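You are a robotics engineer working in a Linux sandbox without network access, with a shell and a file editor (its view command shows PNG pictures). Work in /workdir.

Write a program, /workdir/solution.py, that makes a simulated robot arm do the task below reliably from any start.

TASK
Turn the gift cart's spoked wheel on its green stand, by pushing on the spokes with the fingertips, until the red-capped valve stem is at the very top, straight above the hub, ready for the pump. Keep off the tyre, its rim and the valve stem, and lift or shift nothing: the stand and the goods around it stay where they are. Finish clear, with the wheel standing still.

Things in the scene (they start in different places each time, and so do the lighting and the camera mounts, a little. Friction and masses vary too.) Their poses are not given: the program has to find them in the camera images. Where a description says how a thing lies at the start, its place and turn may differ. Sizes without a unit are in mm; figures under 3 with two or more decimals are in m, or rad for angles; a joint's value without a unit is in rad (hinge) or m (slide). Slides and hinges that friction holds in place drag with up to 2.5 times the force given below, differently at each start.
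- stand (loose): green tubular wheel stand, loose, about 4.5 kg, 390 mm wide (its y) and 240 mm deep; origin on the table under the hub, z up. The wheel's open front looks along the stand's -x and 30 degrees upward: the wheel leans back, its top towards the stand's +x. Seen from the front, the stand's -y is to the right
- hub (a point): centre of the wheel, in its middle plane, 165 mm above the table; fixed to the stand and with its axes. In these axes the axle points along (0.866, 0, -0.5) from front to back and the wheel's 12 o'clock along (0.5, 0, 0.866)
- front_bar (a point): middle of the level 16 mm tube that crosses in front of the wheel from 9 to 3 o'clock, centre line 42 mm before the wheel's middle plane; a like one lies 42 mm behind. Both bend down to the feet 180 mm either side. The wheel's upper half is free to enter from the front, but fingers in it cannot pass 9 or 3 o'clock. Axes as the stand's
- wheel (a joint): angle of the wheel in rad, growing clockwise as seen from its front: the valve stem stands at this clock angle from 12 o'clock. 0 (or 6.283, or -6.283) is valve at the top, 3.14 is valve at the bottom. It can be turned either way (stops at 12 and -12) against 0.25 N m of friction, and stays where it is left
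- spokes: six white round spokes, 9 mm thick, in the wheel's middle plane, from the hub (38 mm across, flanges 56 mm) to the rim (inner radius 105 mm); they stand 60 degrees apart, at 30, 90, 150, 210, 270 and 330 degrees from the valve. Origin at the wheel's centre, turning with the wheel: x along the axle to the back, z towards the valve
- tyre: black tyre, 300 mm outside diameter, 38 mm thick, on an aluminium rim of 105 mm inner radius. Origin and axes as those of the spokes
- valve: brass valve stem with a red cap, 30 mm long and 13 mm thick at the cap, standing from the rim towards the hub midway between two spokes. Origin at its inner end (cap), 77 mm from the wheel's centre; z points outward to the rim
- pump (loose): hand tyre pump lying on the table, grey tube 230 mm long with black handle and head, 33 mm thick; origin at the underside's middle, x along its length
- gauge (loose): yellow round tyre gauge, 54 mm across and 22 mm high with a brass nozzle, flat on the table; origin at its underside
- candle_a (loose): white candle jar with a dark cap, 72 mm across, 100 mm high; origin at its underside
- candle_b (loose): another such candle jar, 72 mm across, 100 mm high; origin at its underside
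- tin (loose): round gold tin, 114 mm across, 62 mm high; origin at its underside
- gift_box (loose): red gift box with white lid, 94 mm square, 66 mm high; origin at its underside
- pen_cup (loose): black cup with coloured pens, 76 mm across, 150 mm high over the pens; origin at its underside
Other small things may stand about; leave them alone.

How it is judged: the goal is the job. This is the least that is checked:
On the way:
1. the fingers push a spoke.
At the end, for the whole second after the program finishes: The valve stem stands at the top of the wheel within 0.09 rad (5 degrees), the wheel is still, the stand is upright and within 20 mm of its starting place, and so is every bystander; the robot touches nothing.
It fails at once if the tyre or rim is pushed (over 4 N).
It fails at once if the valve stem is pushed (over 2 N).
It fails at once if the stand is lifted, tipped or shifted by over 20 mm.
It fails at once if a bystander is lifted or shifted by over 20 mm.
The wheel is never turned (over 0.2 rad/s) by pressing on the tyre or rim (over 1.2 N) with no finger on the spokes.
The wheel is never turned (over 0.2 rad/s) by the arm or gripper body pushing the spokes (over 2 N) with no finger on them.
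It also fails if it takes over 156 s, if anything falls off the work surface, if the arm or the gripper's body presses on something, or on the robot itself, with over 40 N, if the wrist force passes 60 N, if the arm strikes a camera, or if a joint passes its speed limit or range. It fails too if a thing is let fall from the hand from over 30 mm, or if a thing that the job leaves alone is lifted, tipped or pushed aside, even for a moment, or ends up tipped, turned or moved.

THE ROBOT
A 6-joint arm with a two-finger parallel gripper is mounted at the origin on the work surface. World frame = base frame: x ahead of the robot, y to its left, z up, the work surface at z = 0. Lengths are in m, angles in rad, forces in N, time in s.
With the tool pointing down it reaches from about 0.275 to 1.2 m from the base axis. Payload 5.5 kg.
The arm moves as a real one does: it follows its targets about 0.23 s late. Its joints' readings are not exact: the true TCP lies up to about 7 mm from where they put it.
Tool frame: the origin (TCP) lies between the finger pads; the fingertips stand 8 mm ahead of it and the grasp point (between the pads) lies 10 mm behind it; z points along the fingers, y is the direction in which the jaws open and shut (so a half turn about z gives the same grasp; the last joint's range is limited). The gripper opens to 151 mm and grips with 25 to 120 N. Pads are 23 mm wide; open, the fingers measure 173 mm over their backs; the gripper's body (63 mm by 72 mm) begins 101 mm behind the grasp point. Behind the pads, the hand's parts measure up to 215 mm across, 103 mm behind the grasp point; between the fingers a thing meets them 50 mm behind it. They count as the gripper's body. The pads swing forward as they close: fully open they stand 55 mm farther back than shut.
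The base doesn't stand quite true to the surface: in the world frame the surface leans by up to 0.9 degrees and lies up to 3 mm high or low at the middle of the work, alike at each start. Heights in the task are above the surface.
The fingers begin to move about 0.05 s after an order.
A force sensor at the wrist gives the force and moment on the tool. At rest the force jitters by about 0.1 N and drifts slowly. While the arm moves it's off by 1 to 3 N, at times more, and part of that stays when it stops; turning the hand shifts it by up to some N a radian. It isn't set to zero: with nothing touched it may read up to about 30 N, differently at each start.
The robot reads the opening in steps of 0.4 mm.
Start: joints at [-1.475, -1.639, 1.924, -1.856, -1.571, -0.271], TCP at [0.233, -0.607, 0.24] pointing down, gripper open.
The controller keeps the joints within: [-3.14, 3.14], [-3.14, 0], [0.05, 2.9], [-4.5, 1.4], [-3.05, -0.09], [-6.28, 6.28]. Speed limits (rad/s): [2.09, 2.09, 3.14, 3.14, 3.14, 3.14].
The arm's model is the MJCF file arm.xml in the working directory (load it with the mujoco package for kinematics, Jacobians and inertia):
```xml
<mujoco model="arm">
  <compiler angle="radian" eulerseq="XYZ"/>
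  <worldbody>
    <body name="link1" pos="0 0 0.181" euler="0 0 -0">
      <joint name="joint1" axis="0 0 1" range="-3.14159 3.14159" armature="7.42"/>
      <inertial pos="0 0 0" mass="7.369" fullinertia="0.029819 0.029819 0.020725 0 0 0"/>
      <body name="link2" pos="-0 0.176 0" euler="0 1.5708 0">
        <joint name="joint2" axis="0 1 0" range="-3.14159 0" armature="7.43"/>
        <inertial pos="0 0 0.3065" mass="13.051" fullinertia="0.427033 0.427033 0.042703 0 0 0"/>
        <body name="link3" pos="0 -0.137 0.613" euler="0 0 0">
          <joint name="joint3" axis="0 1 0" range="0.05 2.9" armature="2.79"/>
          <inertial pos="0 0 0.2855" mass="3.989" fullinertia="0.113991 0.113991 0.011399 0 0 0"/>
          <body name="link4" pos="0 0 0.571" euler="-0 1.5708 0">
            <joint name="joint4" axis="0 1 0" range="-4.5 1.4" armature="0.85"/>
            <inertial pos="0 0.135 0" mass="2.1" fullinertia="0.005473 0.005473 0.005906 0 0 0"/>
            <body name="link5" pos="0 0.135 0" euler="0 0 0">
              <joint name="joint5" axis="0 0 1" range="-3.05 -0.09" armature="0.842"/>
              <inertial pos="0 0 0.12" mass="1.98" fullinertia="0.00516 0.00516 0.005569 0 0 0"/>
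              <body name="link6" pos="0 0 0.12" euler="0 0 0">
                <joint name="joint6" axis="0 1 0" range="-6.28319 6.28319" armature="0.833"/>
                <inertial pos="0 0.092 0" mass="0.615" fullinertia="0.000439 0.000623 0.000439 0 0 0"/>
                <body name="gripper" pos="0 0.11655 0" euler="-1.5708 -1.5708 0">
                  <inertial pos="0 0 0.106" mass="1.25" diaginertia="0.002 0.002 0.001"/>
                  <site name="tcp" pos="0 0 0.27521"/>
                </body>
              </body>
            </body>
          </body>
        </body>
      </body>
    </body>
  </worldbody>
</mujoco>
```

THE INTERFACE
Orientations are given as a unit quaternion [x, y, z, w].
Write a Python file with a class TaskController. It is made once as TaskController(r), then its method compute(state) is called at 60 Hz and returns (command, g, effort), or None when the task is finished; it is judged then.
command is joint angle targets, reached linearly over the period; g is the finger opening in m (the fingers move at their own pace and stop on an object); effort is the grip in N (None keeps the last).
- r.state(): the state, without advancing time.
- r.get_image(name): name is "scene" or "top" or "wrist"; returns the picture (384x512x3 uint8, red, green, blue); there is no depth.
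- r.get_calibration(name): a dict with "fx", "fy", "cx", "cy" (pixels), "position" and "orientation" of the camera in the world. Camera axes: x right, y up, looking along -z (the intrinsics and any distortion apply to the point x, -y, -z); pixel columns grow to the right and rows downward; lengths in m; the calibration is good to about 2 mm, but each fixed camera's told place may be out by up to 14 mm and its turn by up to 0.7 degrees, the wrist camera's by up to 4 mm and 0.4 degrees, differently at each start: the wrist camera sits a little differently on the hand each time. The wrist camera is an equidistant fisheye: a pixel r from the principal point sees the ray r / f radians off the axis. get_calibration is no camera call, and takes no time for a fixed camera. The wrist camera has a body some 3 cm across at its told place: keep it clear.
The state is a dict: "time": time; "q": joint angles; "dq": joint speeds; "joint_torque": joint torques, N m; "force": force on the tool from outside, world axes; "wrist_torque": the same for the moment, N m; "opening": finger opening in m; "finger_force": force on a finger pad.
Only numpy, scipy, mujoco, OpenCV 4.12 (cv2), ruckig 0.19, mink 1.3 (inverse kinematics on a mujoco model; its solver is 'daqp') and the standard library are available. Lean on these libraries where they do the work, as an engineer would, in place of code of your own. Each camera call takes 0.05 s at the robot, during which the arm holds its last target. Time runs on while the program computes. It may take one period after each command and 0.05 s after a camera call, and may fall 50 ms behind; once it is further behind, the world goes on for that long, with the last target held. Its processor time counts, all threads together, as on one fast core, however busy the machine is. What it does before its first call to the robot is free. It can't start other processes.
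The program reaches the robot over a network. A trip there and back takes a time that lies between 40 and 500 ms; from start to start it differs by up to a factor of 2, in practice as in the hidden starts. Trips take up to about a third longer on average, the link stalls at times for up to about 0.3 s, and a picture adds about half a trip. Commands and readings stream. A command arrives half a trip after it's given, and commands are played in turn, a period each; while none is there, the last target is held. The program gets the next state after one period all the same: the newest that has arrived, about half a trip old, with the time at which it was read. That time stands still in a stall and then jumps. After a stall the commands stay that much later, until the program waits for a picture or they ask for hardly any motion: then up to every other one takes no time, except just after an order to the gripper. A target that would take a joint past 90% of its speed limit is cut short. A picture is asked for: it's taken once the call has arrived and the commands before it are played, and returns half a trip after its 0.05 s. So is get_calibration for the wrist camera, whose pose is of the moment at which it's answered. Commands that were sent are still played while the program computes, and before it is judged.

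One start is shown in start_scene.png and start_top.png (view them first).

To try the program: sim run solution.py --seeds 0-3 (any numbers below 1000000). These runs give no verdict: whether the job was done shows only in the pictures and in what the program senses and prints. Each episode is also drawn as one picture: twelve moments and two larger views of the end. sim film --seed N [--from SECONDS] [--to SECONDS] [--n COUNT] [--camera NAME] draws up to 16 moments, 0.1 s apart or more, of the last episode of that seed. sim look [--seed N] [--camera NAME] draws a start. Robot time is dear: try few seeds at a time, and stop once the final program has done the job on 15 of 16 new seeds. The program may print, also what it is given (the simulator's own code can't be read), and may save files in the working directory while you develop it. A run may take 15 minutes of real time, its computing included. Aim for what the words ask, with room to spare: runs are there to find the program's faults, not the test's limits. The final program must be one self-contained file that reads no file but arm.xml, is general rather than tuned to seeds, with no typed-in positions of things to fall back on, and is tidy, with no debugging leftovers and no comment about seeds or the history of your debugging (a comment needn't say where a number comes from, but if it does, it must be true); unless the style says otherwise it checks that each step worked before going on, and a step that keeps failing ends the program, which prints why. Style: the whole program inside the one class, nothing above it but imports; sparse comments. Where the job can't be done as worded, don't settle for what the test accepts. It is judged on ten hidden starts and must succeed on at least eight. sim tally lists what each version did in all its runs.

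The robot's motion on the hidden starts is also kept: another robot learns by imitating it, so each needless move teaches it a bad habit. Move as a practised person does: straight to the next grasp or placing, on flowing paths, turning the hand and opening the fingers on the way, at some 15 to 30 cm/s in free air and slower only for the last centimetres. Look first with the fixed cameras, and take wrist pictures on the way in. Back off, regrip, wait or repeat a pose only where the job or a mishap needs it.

```bash
cd /workdir; ls -la; cat arm.xml | head -5; sim --help; nproc
```

View /workdir/start_scene.png

View /workdir/start_top.png

```text
total 552
drwxr-xr-x  3 agent agent   4096 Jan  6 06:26 .
drwxr-xr-x 23 root  root    4096 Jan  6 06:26 ..
-rw-r--r--  1 agent agent   1917 Jan  1  1970 arm.xml
drwxr-xr-x  2 agent agent   4096 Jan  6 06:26 pics
-rw-r--r--  1 agent agent 300142 Jan  1  1970 start_scene.png
-rw-r--r--  1 agent agent 243107 Jan  1  1970 start_top.png
<mujoco model="arm">
  <compiler angle="radian" eulerseq="XYZ"/>
  <worldbody>
    <body name="link1" pos="0 0 0.181" euler="0 0 -0">
      <joint name="joint1" axis="0 0 1" range="-3.14159 3.14159" armature="7.42"/>
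usage: sim [-h] {run,look,film,tally} ...

positional arguments:
  {run,look,film,tally}

options:
  -h, --help            show this help message and exit
4
```

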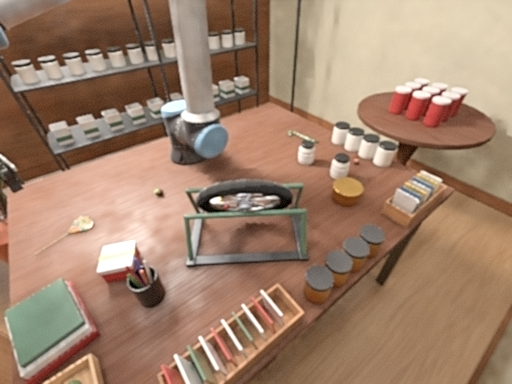

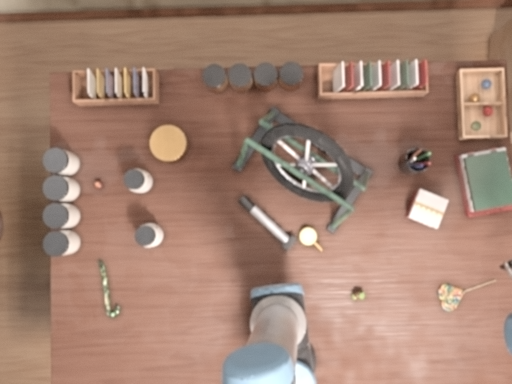

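```bash
cd /workdir; for c in run look film tally; do sim $c --help; done; ls pics; for s in 1 2 3 4 5 6; do sim look --seed $s --camera top; done; sim look --seed 1 --camera wrist; ls pics; python -c "import matplotlib; print('mpl')"
```

```text
usage: sim run [-h] [--seeds SEEDS] [--film] program

positional arguments:
  program

options:
  -h, --help     show this help message and exit
  --seeds SEEDS
  --film
usage: sim look [-h] [--seed SEED] [--camera CAMERA]

options:
  -h, --help       show this help message and exit
  --seed SEED
  --camera CAMERA
usage: sim film [-h] [--seed SEED] [--from START] [--to STOP] [--n N]
                [--camera CAMERA]

options:
  -h, --help       show this help message and exit
  --seed SEED
  --from START
  --to STOP
  --n N
  --camera CAMERA
usage: sim tally [-h] [program]

positional arguments:
  program

options:
  -h, --help  show this help message and exit
picture: /workdir/pics/look_1.png
picture: /workdir/pics/look_2.png
picture: /workdir/pics/look_3.png
picture: /workdir/pics/look_4.png
picture: /workdir/pics/look_5.png
picture: /workdir/pics/look_6.png
picture: /workdir/pics/look_7.png
look_1.png
look_2.png
look_3.png
look_4.png
look_5.png
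look_6.png
look_7.png
Traceback (most recent call last):
  File "<string>", line 1, in <module>
    import matplotlib; print('mpl')
    ^^^^^^^^^^^^^^^^^
ModuleNotFoundError: No module named 'matplotlib'
```

```bash
cd /workdir; python -c "
import cv2,numpy as np
I=[cv2.imread(f'pics/look_{i}.png') for i in range(1,8)]
print([i.shape for i in I])
cv2.imwrite('m.png',np.vstack([np.hstack(I[:3]),np.hstack(I[3:6])]))"
```

View /workdir/m.png

View /workdir/pics/look_7.png

```text
[(384, 512, 3), (384, 512, 3), (384, 512, 3), (384, 512, 3), (384, 512, 3), (384, 512, 3), (384, 512, 3)]
```

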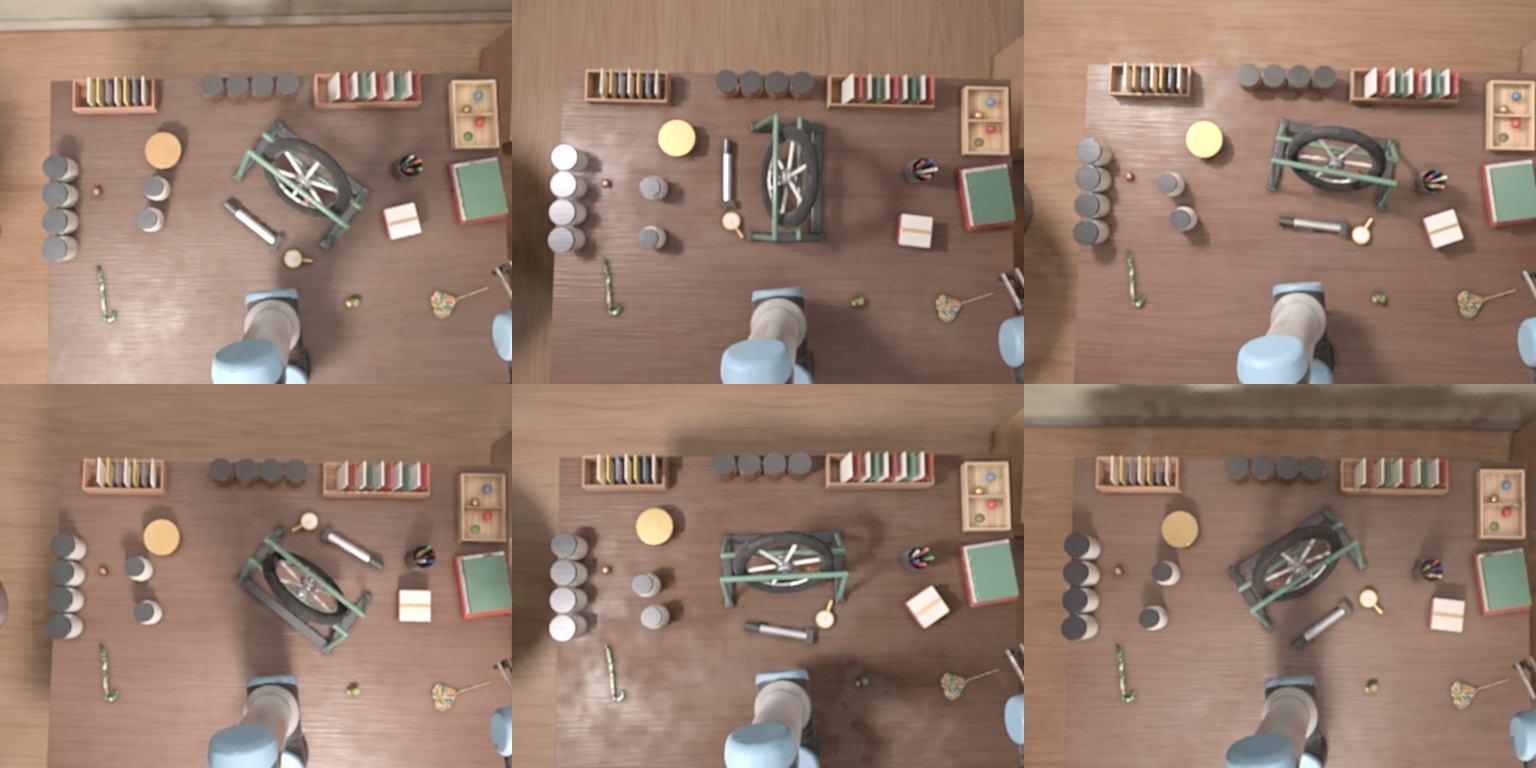

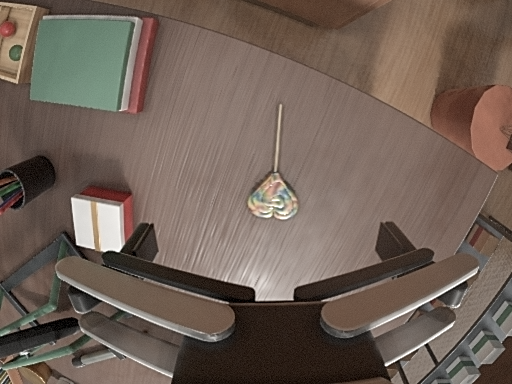

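```bash
cd /workdir; mkdir -p data; cat > cap.py <<'E'
import numpy as np, pickle, time, os
class TaskController:
    def __init__(s,r):
        s.r=r; s.n=0
        s.d={}
        s.q=np.array(r.state()['q'])
        for c in ('top','scene','wrist'):
            s.d[c]=(r.get_image(c),r.get_calibration(c)); print(c,r.state()['time'],s.d[c][1])
        s.d['st']=r.state(); print(s.d['st'])
    def compute(s,st):
        pickle.dump(s.d,open('data/c_%d.pkl'%time.time_ns(),'wb'))
        return None
E
sim run cap.py --seeds 0-11 2>&1 | cut -c1-600 | head -60; ls data
```

```text
seed 0: ran (3.57 s)
  peaks (forces smoothed over 0.04 s; joint_speed as a share of its limit): {'wrist_N': 0.06, 'joint_speed': 0.0}
  printed:
    top 0.4167 {'fx': 507.8742446973872, 'fy': 507.8742446973872, 'cx': 269.5989910046014, 'cy': 189.09939634091435, 'position': array([0.459456  , 0.0071852 , 1.64570728]), 'orientation': array([-0.02664349,  0.02141367,  0.71137184, -0.7019841 ])}
    scene 1.0333 {'fx': 254.7926057511187, 'fy': 254.7926057511187, 'cx': 259.0366941468041, 'cy': 189.60465882696465, 'position': array([ 1.08213349, -0.4080139 ,  0.72827568]), 'orientation': array([0.37831757, 0.17447965, 0.39785757, 0.81739955])}
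    wrist 2.0167 {'fx': 297.3186396354542, 'fy': 297.3186396354542, 'cx': 256.03187223535207, 'cy': 188.42234032082393, 'position': array([ 0.27844148, -0.6941449 ,  0.45576736]), 'orientation': array([ 0.03267597, -0.1785213 ,  0.9668026 , -0.1798754 ])}
    {'time': 2.0167, 'q': array([-1.47500158, -1.63870059,  1.92421426, -1.85630475, -1.57080776,
           -0.27098278]), 'dq': array([-0.00076461, -0.00073844,  0.00010902, -0.00078792, -0.00010958,
            0.00044309]), 'joint_torque': array([-6.09742590e-01, -3.98971071e+01, -4.73396905e+01, -4.56212689e+00,
           -9.30646884e-03,  1.12421695e-02]), 'force': array([  3.92388752,   7.55578778, -12.43944433]), 'wrist_torque': array([0.24407015, 0.01116132, 0.06060439]), 'finger_force': 0.0, 'opening': 0.150932}
seed 1: ran (4.14 s)
  peaks (forces smoothed over 0.04 s; joint_speed as a share of its limit): {'wrist_N': 0.06, 'joint_speed': 0.0}
  printed:
    top 0.5167 {'fx': 507.8742446973872, 'fy': 507.8742446973872, 'cx': 269.5989910046014, 'cy': 189.09939634091435, 'position': array([0.43194236, 0.02065565, 1.66031489]), 'orientation': array([-0.03254262,  0.02110786,  0.71375619, -0.69931933])}
    scene 1.35 {'fx': 254.7926057511187, 'fy': 254.7926057511187, 'cx': 259.0366941468041, 'cy': 189.60465882696465, 'position': array([ 1.08874442, -0.42670733,  0.68213203]), 'orientation': array([0.39734248, 0.17477919, 0.38639436, 0.81380009])}
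    wrist 2.625 {'fx': 297.3186396354542, 'fy': 297.3186396354542, 'cx': 256.03187223535207, 'cy': 188.42234032082393, 'position': array([ 0.27843936, -0.69414579,  0.45576995]), 'orientation': array([ 0.03267597, -0.17852127,  0.96680258, -0.17987553])}
    {'time': 2.625, 'q': array([-1.47500085, -1.63870541,  1.92419732, -1.85628891, -1.57081317,
           -0.27101199]), 'dq': array([-0.00098098, -0.00016573,  0.00033858, -0.00037301, -0.00099612,
           -0.00064759]), 'joint_torque': array([-5.98554295e-01, -3.98912098e+01, -4.73320886e+01, -4.55075889e+00,
           -4.79961317e-03, -3.30826097e-03]), 'force': array([ 1.00323917, -7.08673701, -3.3088066 ]), 'wrist_torque': array([ 0.02917596, -0.00261897, -0.00183086]), 'finger_force': 0.0, 'opening': 0.150932}
seed 2: ran (4.15 s)
  peaks (forces smoothed over 0.04 s; joint_speed as a share of its limit): {'wrist_N': 0.06, 'joint_speed': 0.0}
  printed:
    top 0.5333 {'fx': 507.8742446973872, 'fy': 507.8742446973872, 'cx': 269.5989910046014, 'cy': 189.09939634091435, 'position': array([0.45027369, 0.0336655 , 1.67481331]), 'orientation': array([ 0.02414971, -0.03028065, -0.70176178,  0.71135805])}
    scene 1.3083 {'fx': 254.7926057511187, 'fy': 254.7926057511187, 'cx': 259.0366941468041, 'cy': 189.60465882696465, 'position': array([ 1.09904879, -0.39522769,  0.70634905]), 'orientation': array([0.37360838, 0.18415793, 0.40012061, 0.81633702])}
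    wrist 2.6 {'fx': 297.3186396354542, 'fy': 297.3186396354542, 'cx': 256.03187223535207, 'cy': 188.42234032082393, 'position': array([ 0.27843713, -0.69414482,  0.45577273]), 'orientation': array([ 0.03267598, -0.17852128,  0.9668026 , -0.17987542])}
    {'time': 2.6, 'q': array([-1.47500723, -1.63871645,  1.92419496, -1.85628417, -1.57080951,
           -0.27099874]), 'dq': array([-1.07996676e-03, -9.98916043e-04,  3.73569945e-05,  8.94666063e-04,
           -6.82303114e-04, -1.03553379e-04]), 'joint_torque': array([-6.16496544e-01, -3.98935804e+01, -4.73455087e+01, -4.55675377e+00,
           -5.42592049e-04, -1.31605076e-02]), 'force': array([ -0.25903979,  -2.88294783, -10.64387899]), 'wrist_torque': array([ 0.07129722, -0.15805883,  0.036665  ]), 'finger_force': 0.0, 'opening': 0.150932}
seed 3: ran (3.35 s)
  peaks (forces smoothed over 0.04 s; joint_speed as a share of its limit): {'wrist_N': 0.06, 'joint_speed': 0.0}
  printed:
    top 0.4167 {'fx': 507.8742446973872, 'fy': 507.8742446973872, 'cx': 269.5989910046014, 'cy': 189.09939634091435, 'position': array([0.46237871, 0.01737193, 1.67399399]), 'orientation': array([ 0.02121955, -0.01408558, -0.69851138,  0.71514556])}
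    scene 0.95 {'fx': 254.7926057511187, 'fy': 254.7926057511187, 'cx': 259.0366941468041, 'cy': 189.60465882696465, 'position': array([ 1.10086173, -0.4088767 ,  0.70810362]), 'orientation': array([0.37427883, 0.17977977, 0.40000275, 0.81706327])}
    wrist 1.8917 {'fx': 297.3186396354542, 'fy': 297.3186396354542, 'cx': 256.03187223535207, 'cy': 188.42234032082393, 'position': array([ 0.27843997, -0.69414417,  0.45576909]), 'orientation': array([ 0.03267594, -0.17852133,  0.96680261, -0.17987534])}
    {'time': 1.8917, 'q': array([-1.47500017, -1.63869031,  1.92419452, -1.85629364, -1.57079788,
           -0.2709954 ]), 'dq': array([ 0.00027352, -0.00118919,  0.00090779, -0.00128585, -0.00107914,
           -0.00033387]), 'joint_torque': array([-6.05808733e-01, -3.98962630e+01, -4.73362653e+01, -4.54361996e+00,
            6.90416919e-03,  1.27906633e-03]), 'force': array([ 3.46375766, -0.05264551,  0.36741106]), 'wrist_torque': array([-0.00425647, -0.04323755,  0.03168764]), 'finger_force': 0.0, 'opening': 0.150932}
seed 4: ran (4.38 s)
  peaks (forces smoothed over 0.04 s; joint_speed as a share of its limit): {'wrist_N': 0.06, 'joint_speed': 0.0}
  printed:
    top 0.5833 {'fx': 507.8742446973872, 'fy': 507.8742446973872, 'cx': 269.5989910046014, 'cy': 189.09939634091435, 'position': array([0.43464021, 0.00639255, 1.6601094 ]), 'orientation': array([ 0.03513476, -0.0203155 , -0.70436583,  0.70867595])}
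    scene 1.45 {'fx': 254.7926057511187, 'fy': 254.7926057511187, 'cx': 259.0366941468041, 'cy': 189.60465882696465, 'position': array([ 1.09752739, -0.38627332,  0.71475552]), 'orientation': array([0.38558842, 0.19075439, 0.39985914, 0.80934974])}
    wrist 2.825 {'fx': 297.3186396354542, 'fy': 297.3186396354542, 'cx': 256.03187223535207, 'cy': 188.42234032082393, 'position': array([ 0.27843921, -0.69414687,  0.45577005]), 'orientation': array([ 0.03267595, -0.1785213 ,  0.9668026 , -0.17987541])}
    {'time': 2.825, 'q': array([-1.47499804, -1.63869426,  1.92420793, -1.85628853, -1.57078721,
           -0.27101512]), 'dq': array([-2.09954529e-04,  2.62106999e-05, -7.61650410e-04,  7.44496829e-04,
            3.27249565e-04,  1.63274175e-03]), 'joint_torque': array([-6.07206203e-01, -3.98993430e+01, -4.73484518e+01, -4.56416092e+00,
            5.27511484e-03,  9.21745214e-03]), 'force': array([-8.94271029, -0.68883723, -2.6199548 ]), 'wrist_torque': array([-0.0262696 ,  0.23695089,  0.05732526]), 'finger_force': 0.0, 'opening': 0.150932}
seed 5: ran (4.42 s)
  peaks (forces smoothed over 0.04 s; joint_speed as a share of its limit): {'wrist_N': 0.06, 'joint_speed': 0.0}
  printed:
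    top 0.6 {'fx': 507.8742446973872, 'fy': 507.8742446973872, 'cx': 269.5989910046014, 'cy': 189.09939634091435, 'position': array([0.44612682, 0.02997091, 1.65041723]), 'orientation': array([-0.02155229,  0.02522202,  0.71427715, -0.69907618])}
    scene 1.5167 {'fx': 254.7926057511187, 'fy': 254.7926057511187, 'cx': 259.0366941468041, 'cy': 189.60465882696465, 'position': array([ 1.09241769, -0.41501653,  0.71084122]), 'orientation': array([0.38406106, 0.17352574, 0.39765599, 0.8150188 ])}
    wrist 2.8417 {'fx': 297.3186396354542, 'fy': 297.3186396354542, 'cx': 256.03187223535207, 'cy': 188.42234032082393, 'position': array([ 0.27843847, -0.69414398,  0.4557711 ]), 'orientation': array([ 0.03267602, -0.17852131,  0.96680258, -0.1798755 ])}
    {'time': 2.8417, 'q': array([-1.47500083, -1.6387027 ,  1.92420788, -1.85631053, -1.57079128,
           -0.27099777]), 'dq': array([-0.00058952,  0.00067651,  0.00144472, -0.00089303,  0.00108747,
            0.00116403]), 'joint_torque': array([-6.06452472e-01, -3.98966887e+01, -4.73299091e+01, -4.56017632e+00,
           -6.22097391e-03, -4.07462943e-03]), 'force': array([ 1.65918389, -8.80683045, -1.70175804]), 'wrist_torque': array([-0.59344852, -0.06730404, -0.27777332]), 'finger_force': 0.0, 'opening': 0.150932}
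c_1799216872090688528.pkl
c_1799216872840512402.pkl
c_1799216873201559211.pkl
c_1799216873246417010.pkl
c_1799216877871869068.pkl
c_1799216878702405541.pkl
c_1799216878838610601.pkl
c_1799216879970623747.pkl
c_1799216884027046841.pkl
c_1799216885366530389.pkl
c_1799216885528598523.pkl
c_1799216886793499352.pkl
```

```bash
cd /workdir; cat > v.py <<'E'
import cv2,numpy as np,pickle,glob
D=[pickle.load(open(f,'rb')) for f in sorted(glob.glob('data/c_*'))]
T=[cv2.resize(d['top'][0][80:280,190:400,::-1],None,fx=2.2,fy=2.2,interpolation=cv2.INTER_CUBIC) for d in D]
cv2.imwrite('m.png',np.vstack([np.hstack(T[i:i+4]) for i in (0,4,8)]))
T=[cv2.resize(d['scene'][0][110:310,140:350,::-1],None,fx=2.2,fy=2.2,interpolation=cv2.INTER_CUBIC) for d in D]
cv2.imwrite('m2.png',np.vstack([np.hstack(T[i:i+4]) for i in (0,4,8)]))
import mujoco
from scipy.spatial.transform import Rotation as R
m=mujoco.MjModel.from_xml_path('arm.xml');dd=mujoco.MjData(m)
for d in D[:3]:
    dd.qpos[:]=d['st']['q'];mujoco.mj_kinematics(m,dd)
    Rt=dd.site_xmat[0].reshape(3,3);p=dd.site_xpos[0];c=d['wrist'][1]
    print(p,Rt,Rt.T@(c['position']-p),Rt.T@R.from_quat(c['orientation']).as_matrix(),sep='\n')
E
python v.py
```

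View /workdir/m.png

View /workdir/m2.png

```text
[ 0.23310559 -0.60678066  0.24000696]
[[ 3.58625687e-01 -9.33481450e-01 -6.34054406e-06]
 [-9.33481450e-01 -3.58625687e-01  1.27141615e-05]
 [-1.41423159e-05  1.35915536e-06 -1.00000000e+00]]
[ 0.09780724 -0.01098771 -0.21576353]
[[ 9.09786173e-04  9.34129667e-01  3.56932678e-01]
 [ 9.99999043e-01 -1.22183368e-03  6.48766005e-04]
 [ 1.04214394e-03  3.56931747e-01 -9.34129885e-01]]
[ 0.2330988  -0.60677713  0.24001398]
[[ 3.58640529e-01 -9.33475747e-01 -2.08366143e-05]
 [-9.33475747e-01 -3.58640530e-01  3.71047161e-06]
 [-1.09364896e-05  1.81197486e-05 -1.00000000e+00]]
[ 0.09781513 -0.01098646 -0.21575724]
[[ 8.94265717e-04  9.34128580e-01  3.56935564e-01]
 [ 9.99999040e-01 -1.21331760e-03  6.69952263e-04]
 [ 1.05889776e-03  3.56934622e-01 -9.34128768e-01]]
[ 0.23309624 -0.60677728  0.2400219 ]
[[ 3.58622210e-01 -9.33482785e-01 -1.63659024e-05]
 [-9.33482785e-01 -3.58622210e-01 -4.55687012e-06]
 [-1.61541628e-06  1.69114830e-05 -1.00000000e+00]]
[ 0.097816   -0.01098935 -0.21575118]
[[ 9.13664579e-04  9.34125219e-01  3.56944309e-01]
 [ 9.99999023e-01 -1.23099607e-03  6.61842133e-04]
 [ 1.05764047e-03  3.56943356e-01 -9.34125432e-01]]
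```

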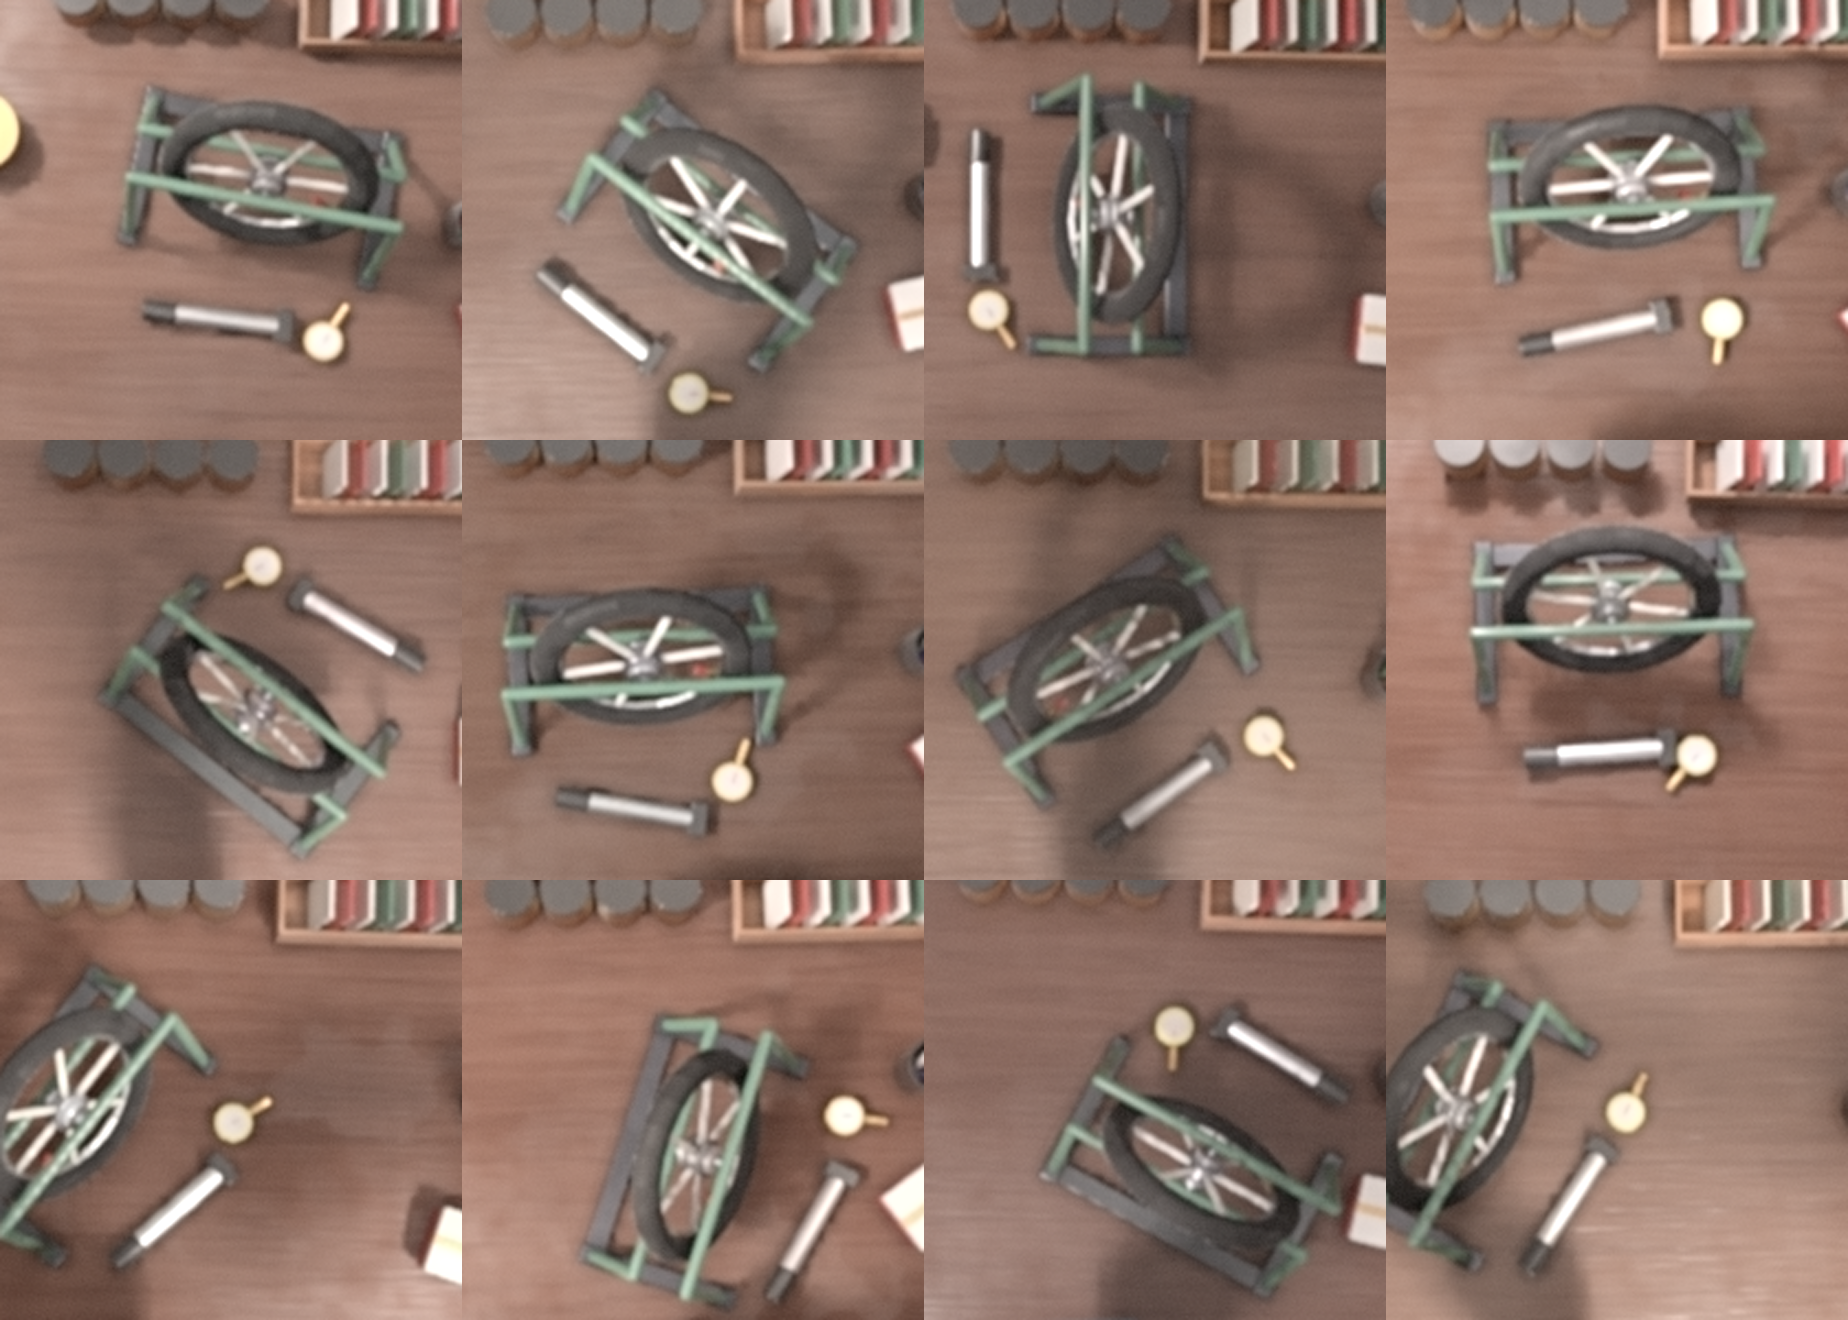

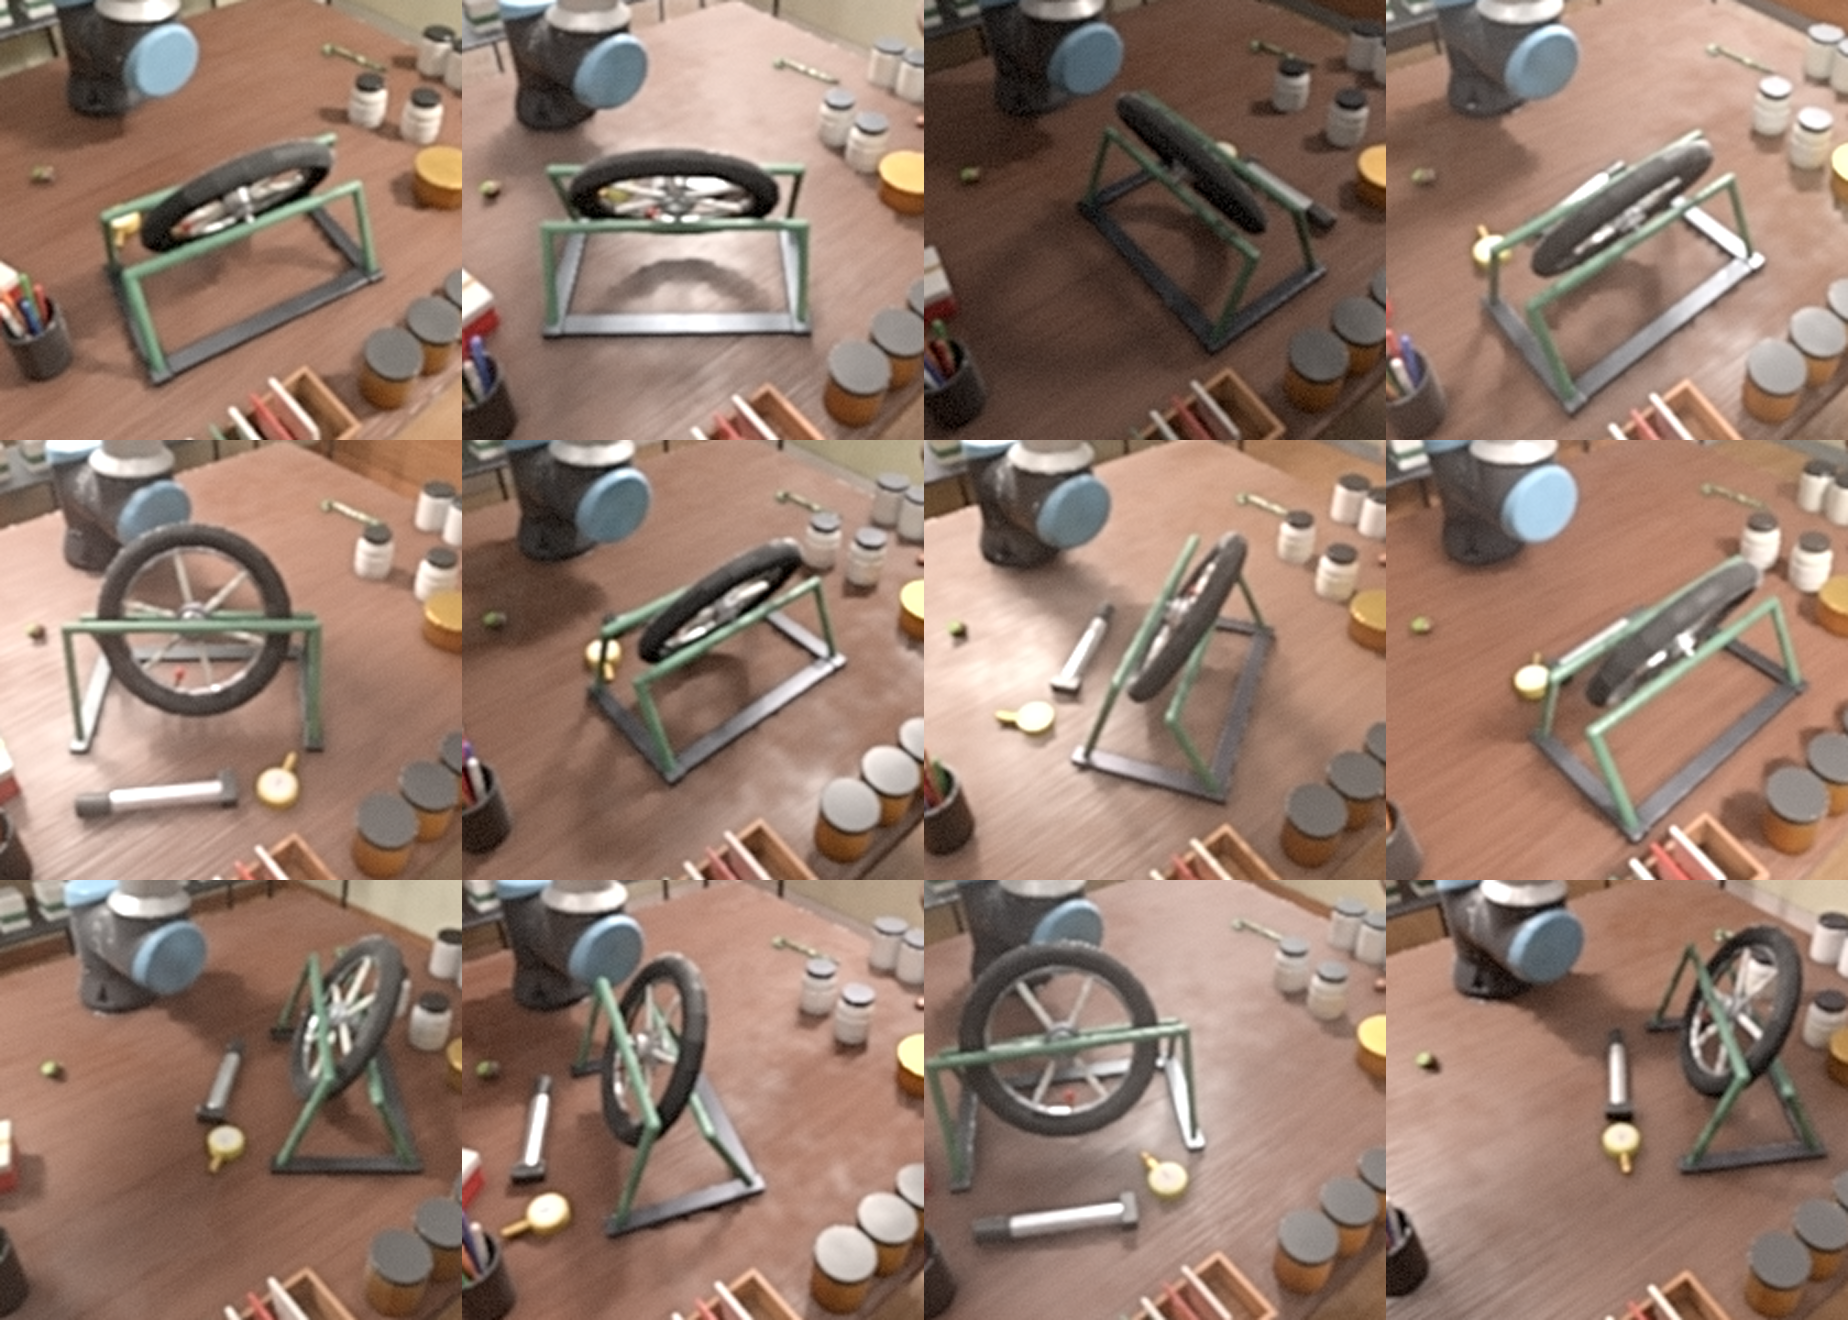

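```bash
cd /workdir; cat > kin.py <<'E'
import numpy as np, mujoco
from scipy.spatial.transform import Rotation as R
m=mujoco.MjModel.from_xml_path('arm.xml');d=mujoco.MjData(m)
Q0=np.array([-1.475, -1.639, 1.924, -1.856, -1.571, -0.271])
def fk(q):
    d.qpos[:]=q;mujoco.mj_kinematics(m,d);mujoco.mj_comPos(m,d);return d.site_xpos[0].copy(),d.site_xmat[0].reshape(3,3).copy()
def ik(p,Rt,q):
    q=np.array(q,float);J=np.zeros((6,6))
    for i in range(200):
        a,b=fk(q);e=np.r_[p-a,R.from_matrix(Rt@b.T).as_rotvec()]
        if np.linalg.norm(e)<1e-6:break
        mujoco.mj_jacSite(m,d,J[:3],J[3:],0);s=np.linalg.solve(J.T@J+1e-4*np.eye(6),J.T@e);q+=s*min(1,.2/abs(s).max())
    return q,np.linalg.norm(e)
E
python -c "
from kin import *
print(ik(np.array([.53,.02,1.27]),np.array([[0,0,1],[0,-1,0],[1,0,0.]]),[-.3,-1.9,.8,-2,-1.57,0]))"
```

```text
(array([-1.43974889e+00, -2.16851800e+00,  1.23386862e+00, -2.20689858e+00,
       -1.32251141e-01, -5.54487361e-05]), np.float64(0.03699616182938354))
```

```bash
cd /workdir; python -c "
from kin import *
print(ik(np.array([.45,.08,1.2]),np.array([[0,1,0],[0,0,1],[1,0,0.]]),[-.3,-1.5,.8,-2,-.5,0]))
print(ik(np.array([.45,-.06,1.2]),np.array([[0,-1,0],[0,0,-1],[1,0,0.]]),[.3,-1.5,.8,-2,-2.5,0]))
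print(ik(np.array([.62,.02,1.2]),np.array([[0,0,1],[0,-1,0],[1,0,0.]]),[-.6,-1.9,.8,-2,-1.,0]))"
```

```text
(array([-0.93325398, -1.11074067, -0.06746257,  1.18208897, -0.93174321,
       -3.14390897]), np.float64(0.06897084064348266))
(array([ 0.31614374, -1.08061915, -0.1110936 ,  1.19852891, -2.82697118,
        3.14808327]), np.float64(0.07322160936988889))
(array([-7.75056515e-01, -2.07006054e+00,  1.38603263e+00, -2.45757215e+00,
       -7.95736219e-01,  3.71888874e-06]), np.float64(2.6491122866811276e-07))
```

```bash
cd /workdir; cat > cap2.py <<'E'
import numpy as np, pickle
class TaskController:
    def __init__(s,r):
        s.r=r; s.g=s.run()
    def compute(s,st): return next(s.g,None)
    def run(s):
        q=np.array(s.r.state()['q']);out=[]
        A=np.array([-.775,-2.07,1.386,-2.4576,-.7957,0])
        for k,(t,T) in enumerate(((0,3),(1.5708,1.2))):
            b=A+[0,0,0,0,0,t]
            for u in np.linspace(0,1,int(60*T)): yield q+(b-q)*(3*u*u-2*u**3),0.0,25
            q=b
            for i in range(50): yield q,0.,25
            out.append({c:(s.r.get_image(c),s.r.get_calibration(c)) for c in('top','wrist')}); out[-1]['st']=s.r.state();print(out[-1]['st'])
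        pickle.dump(out,open('data/hand.pkl','wb'))
E
sim run cap2.py --seeds 0; cat > v.py <<'E'
import cv2,pickle
from kin import *
O=pickle.load(open('data/hand.pkl','rb'));L=[]
for k,o in enumerate(O):
    p,Rt=fk(o['st']['q']);im,c=o['top'];Rc=R.from_quat(c['orientation']).as_matrix()
    s=4.;zz,ww=np.meshgrid(np.arange(-190,30,1/s),np.arange(-70,70,1/s))
    P=p+zz[...,None]*Rt[:,2]/1e3+ww[...,None]*Rt[:,1-k]/1e3
    v=(P-c['position'])@Rc
    I=cv2.remap(im[...,::-1].copy(),np.float32(c['cx']+c['fx']*v[...,0]/-v[...,2]),np.float32(c['cy']+c['fy']*v[...,1]/v[...,2]),cv2.INTER_CUBIC)
    for z in range(-190,30,10):
        for w in range(-70,70,10): cv2.circle(I,(int((z+190)*s),int((w+70)*s)),2 if z%50 or w%50 else 4,(0,255,0),-1)
    L.append(np.hstack([I,cv2.resize(o['wrist'][0][...,::-1],(747,560))]))
cv2.imwrite('m.png',np.vstack(L))
E
python v.py
```

View /workdir/m.png

```text
seed 0: ran (10.4 s)
  peaks (forces smoothed over 0.04 s; joint_speed as a share of its limit): {'wrist_N': 1.35, 'joint_speed': 0.59}
  printed:
    {'time': 5.225, 'q': array([-7.75006213e-01, -2.06999348e+00,  1.38600368e+00, -2.45759633e+00,
           -7.95697517e-01,  8.32714784e-06]), 'dq': array([-0.00091893,  0.00039387,  0.00018811, -0.00014993,  0.0011549 ,
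           -0.00045119]), 'joint_torque': array([ 1.25274071e-01,  1.08060985e+01, -3.66348737e+01, -2.24186822e+00,
           -3.72261792e-02, -4.67880577e-03]), 'force': array([  3.67212676,   6.98494767, -13.98337131]), 'wrist_torque': array([-0.23338157,  3.67776812,  0.21332465]), 'finger_force': 0.0, 'opening': 0.0}
    {'time': 8.9333, 'q': array([-0.77500326, -2.0699921 ,  1.38601554, -2.45760257, -0.79570701,
            1.5708139 ]), 'dq': array([ 3.10740883e-04, -8.56283566e-04, -1.55938616e-04,  8.27410648e-05,
           -3.66045433e-04, -8.85311011e-04]), 'joint_torque': array([ 1.10370998e-01,  1.07958455e+01, -3.66397955e+01, -2.25000637e+00,
           -3.64223029e-02, -1.14319168e-03]), 'force': array([  3.84160227,   7.36967482, -11.85541548]), 'wrist_torque': array([-0.11333696,  3.61811286,  0.2869015 ]), 'finger_force': 0.0, 'opening': 0.0}
seed 0 drawn, picture: /workdir/pics/film_13_0.png
1 run
```

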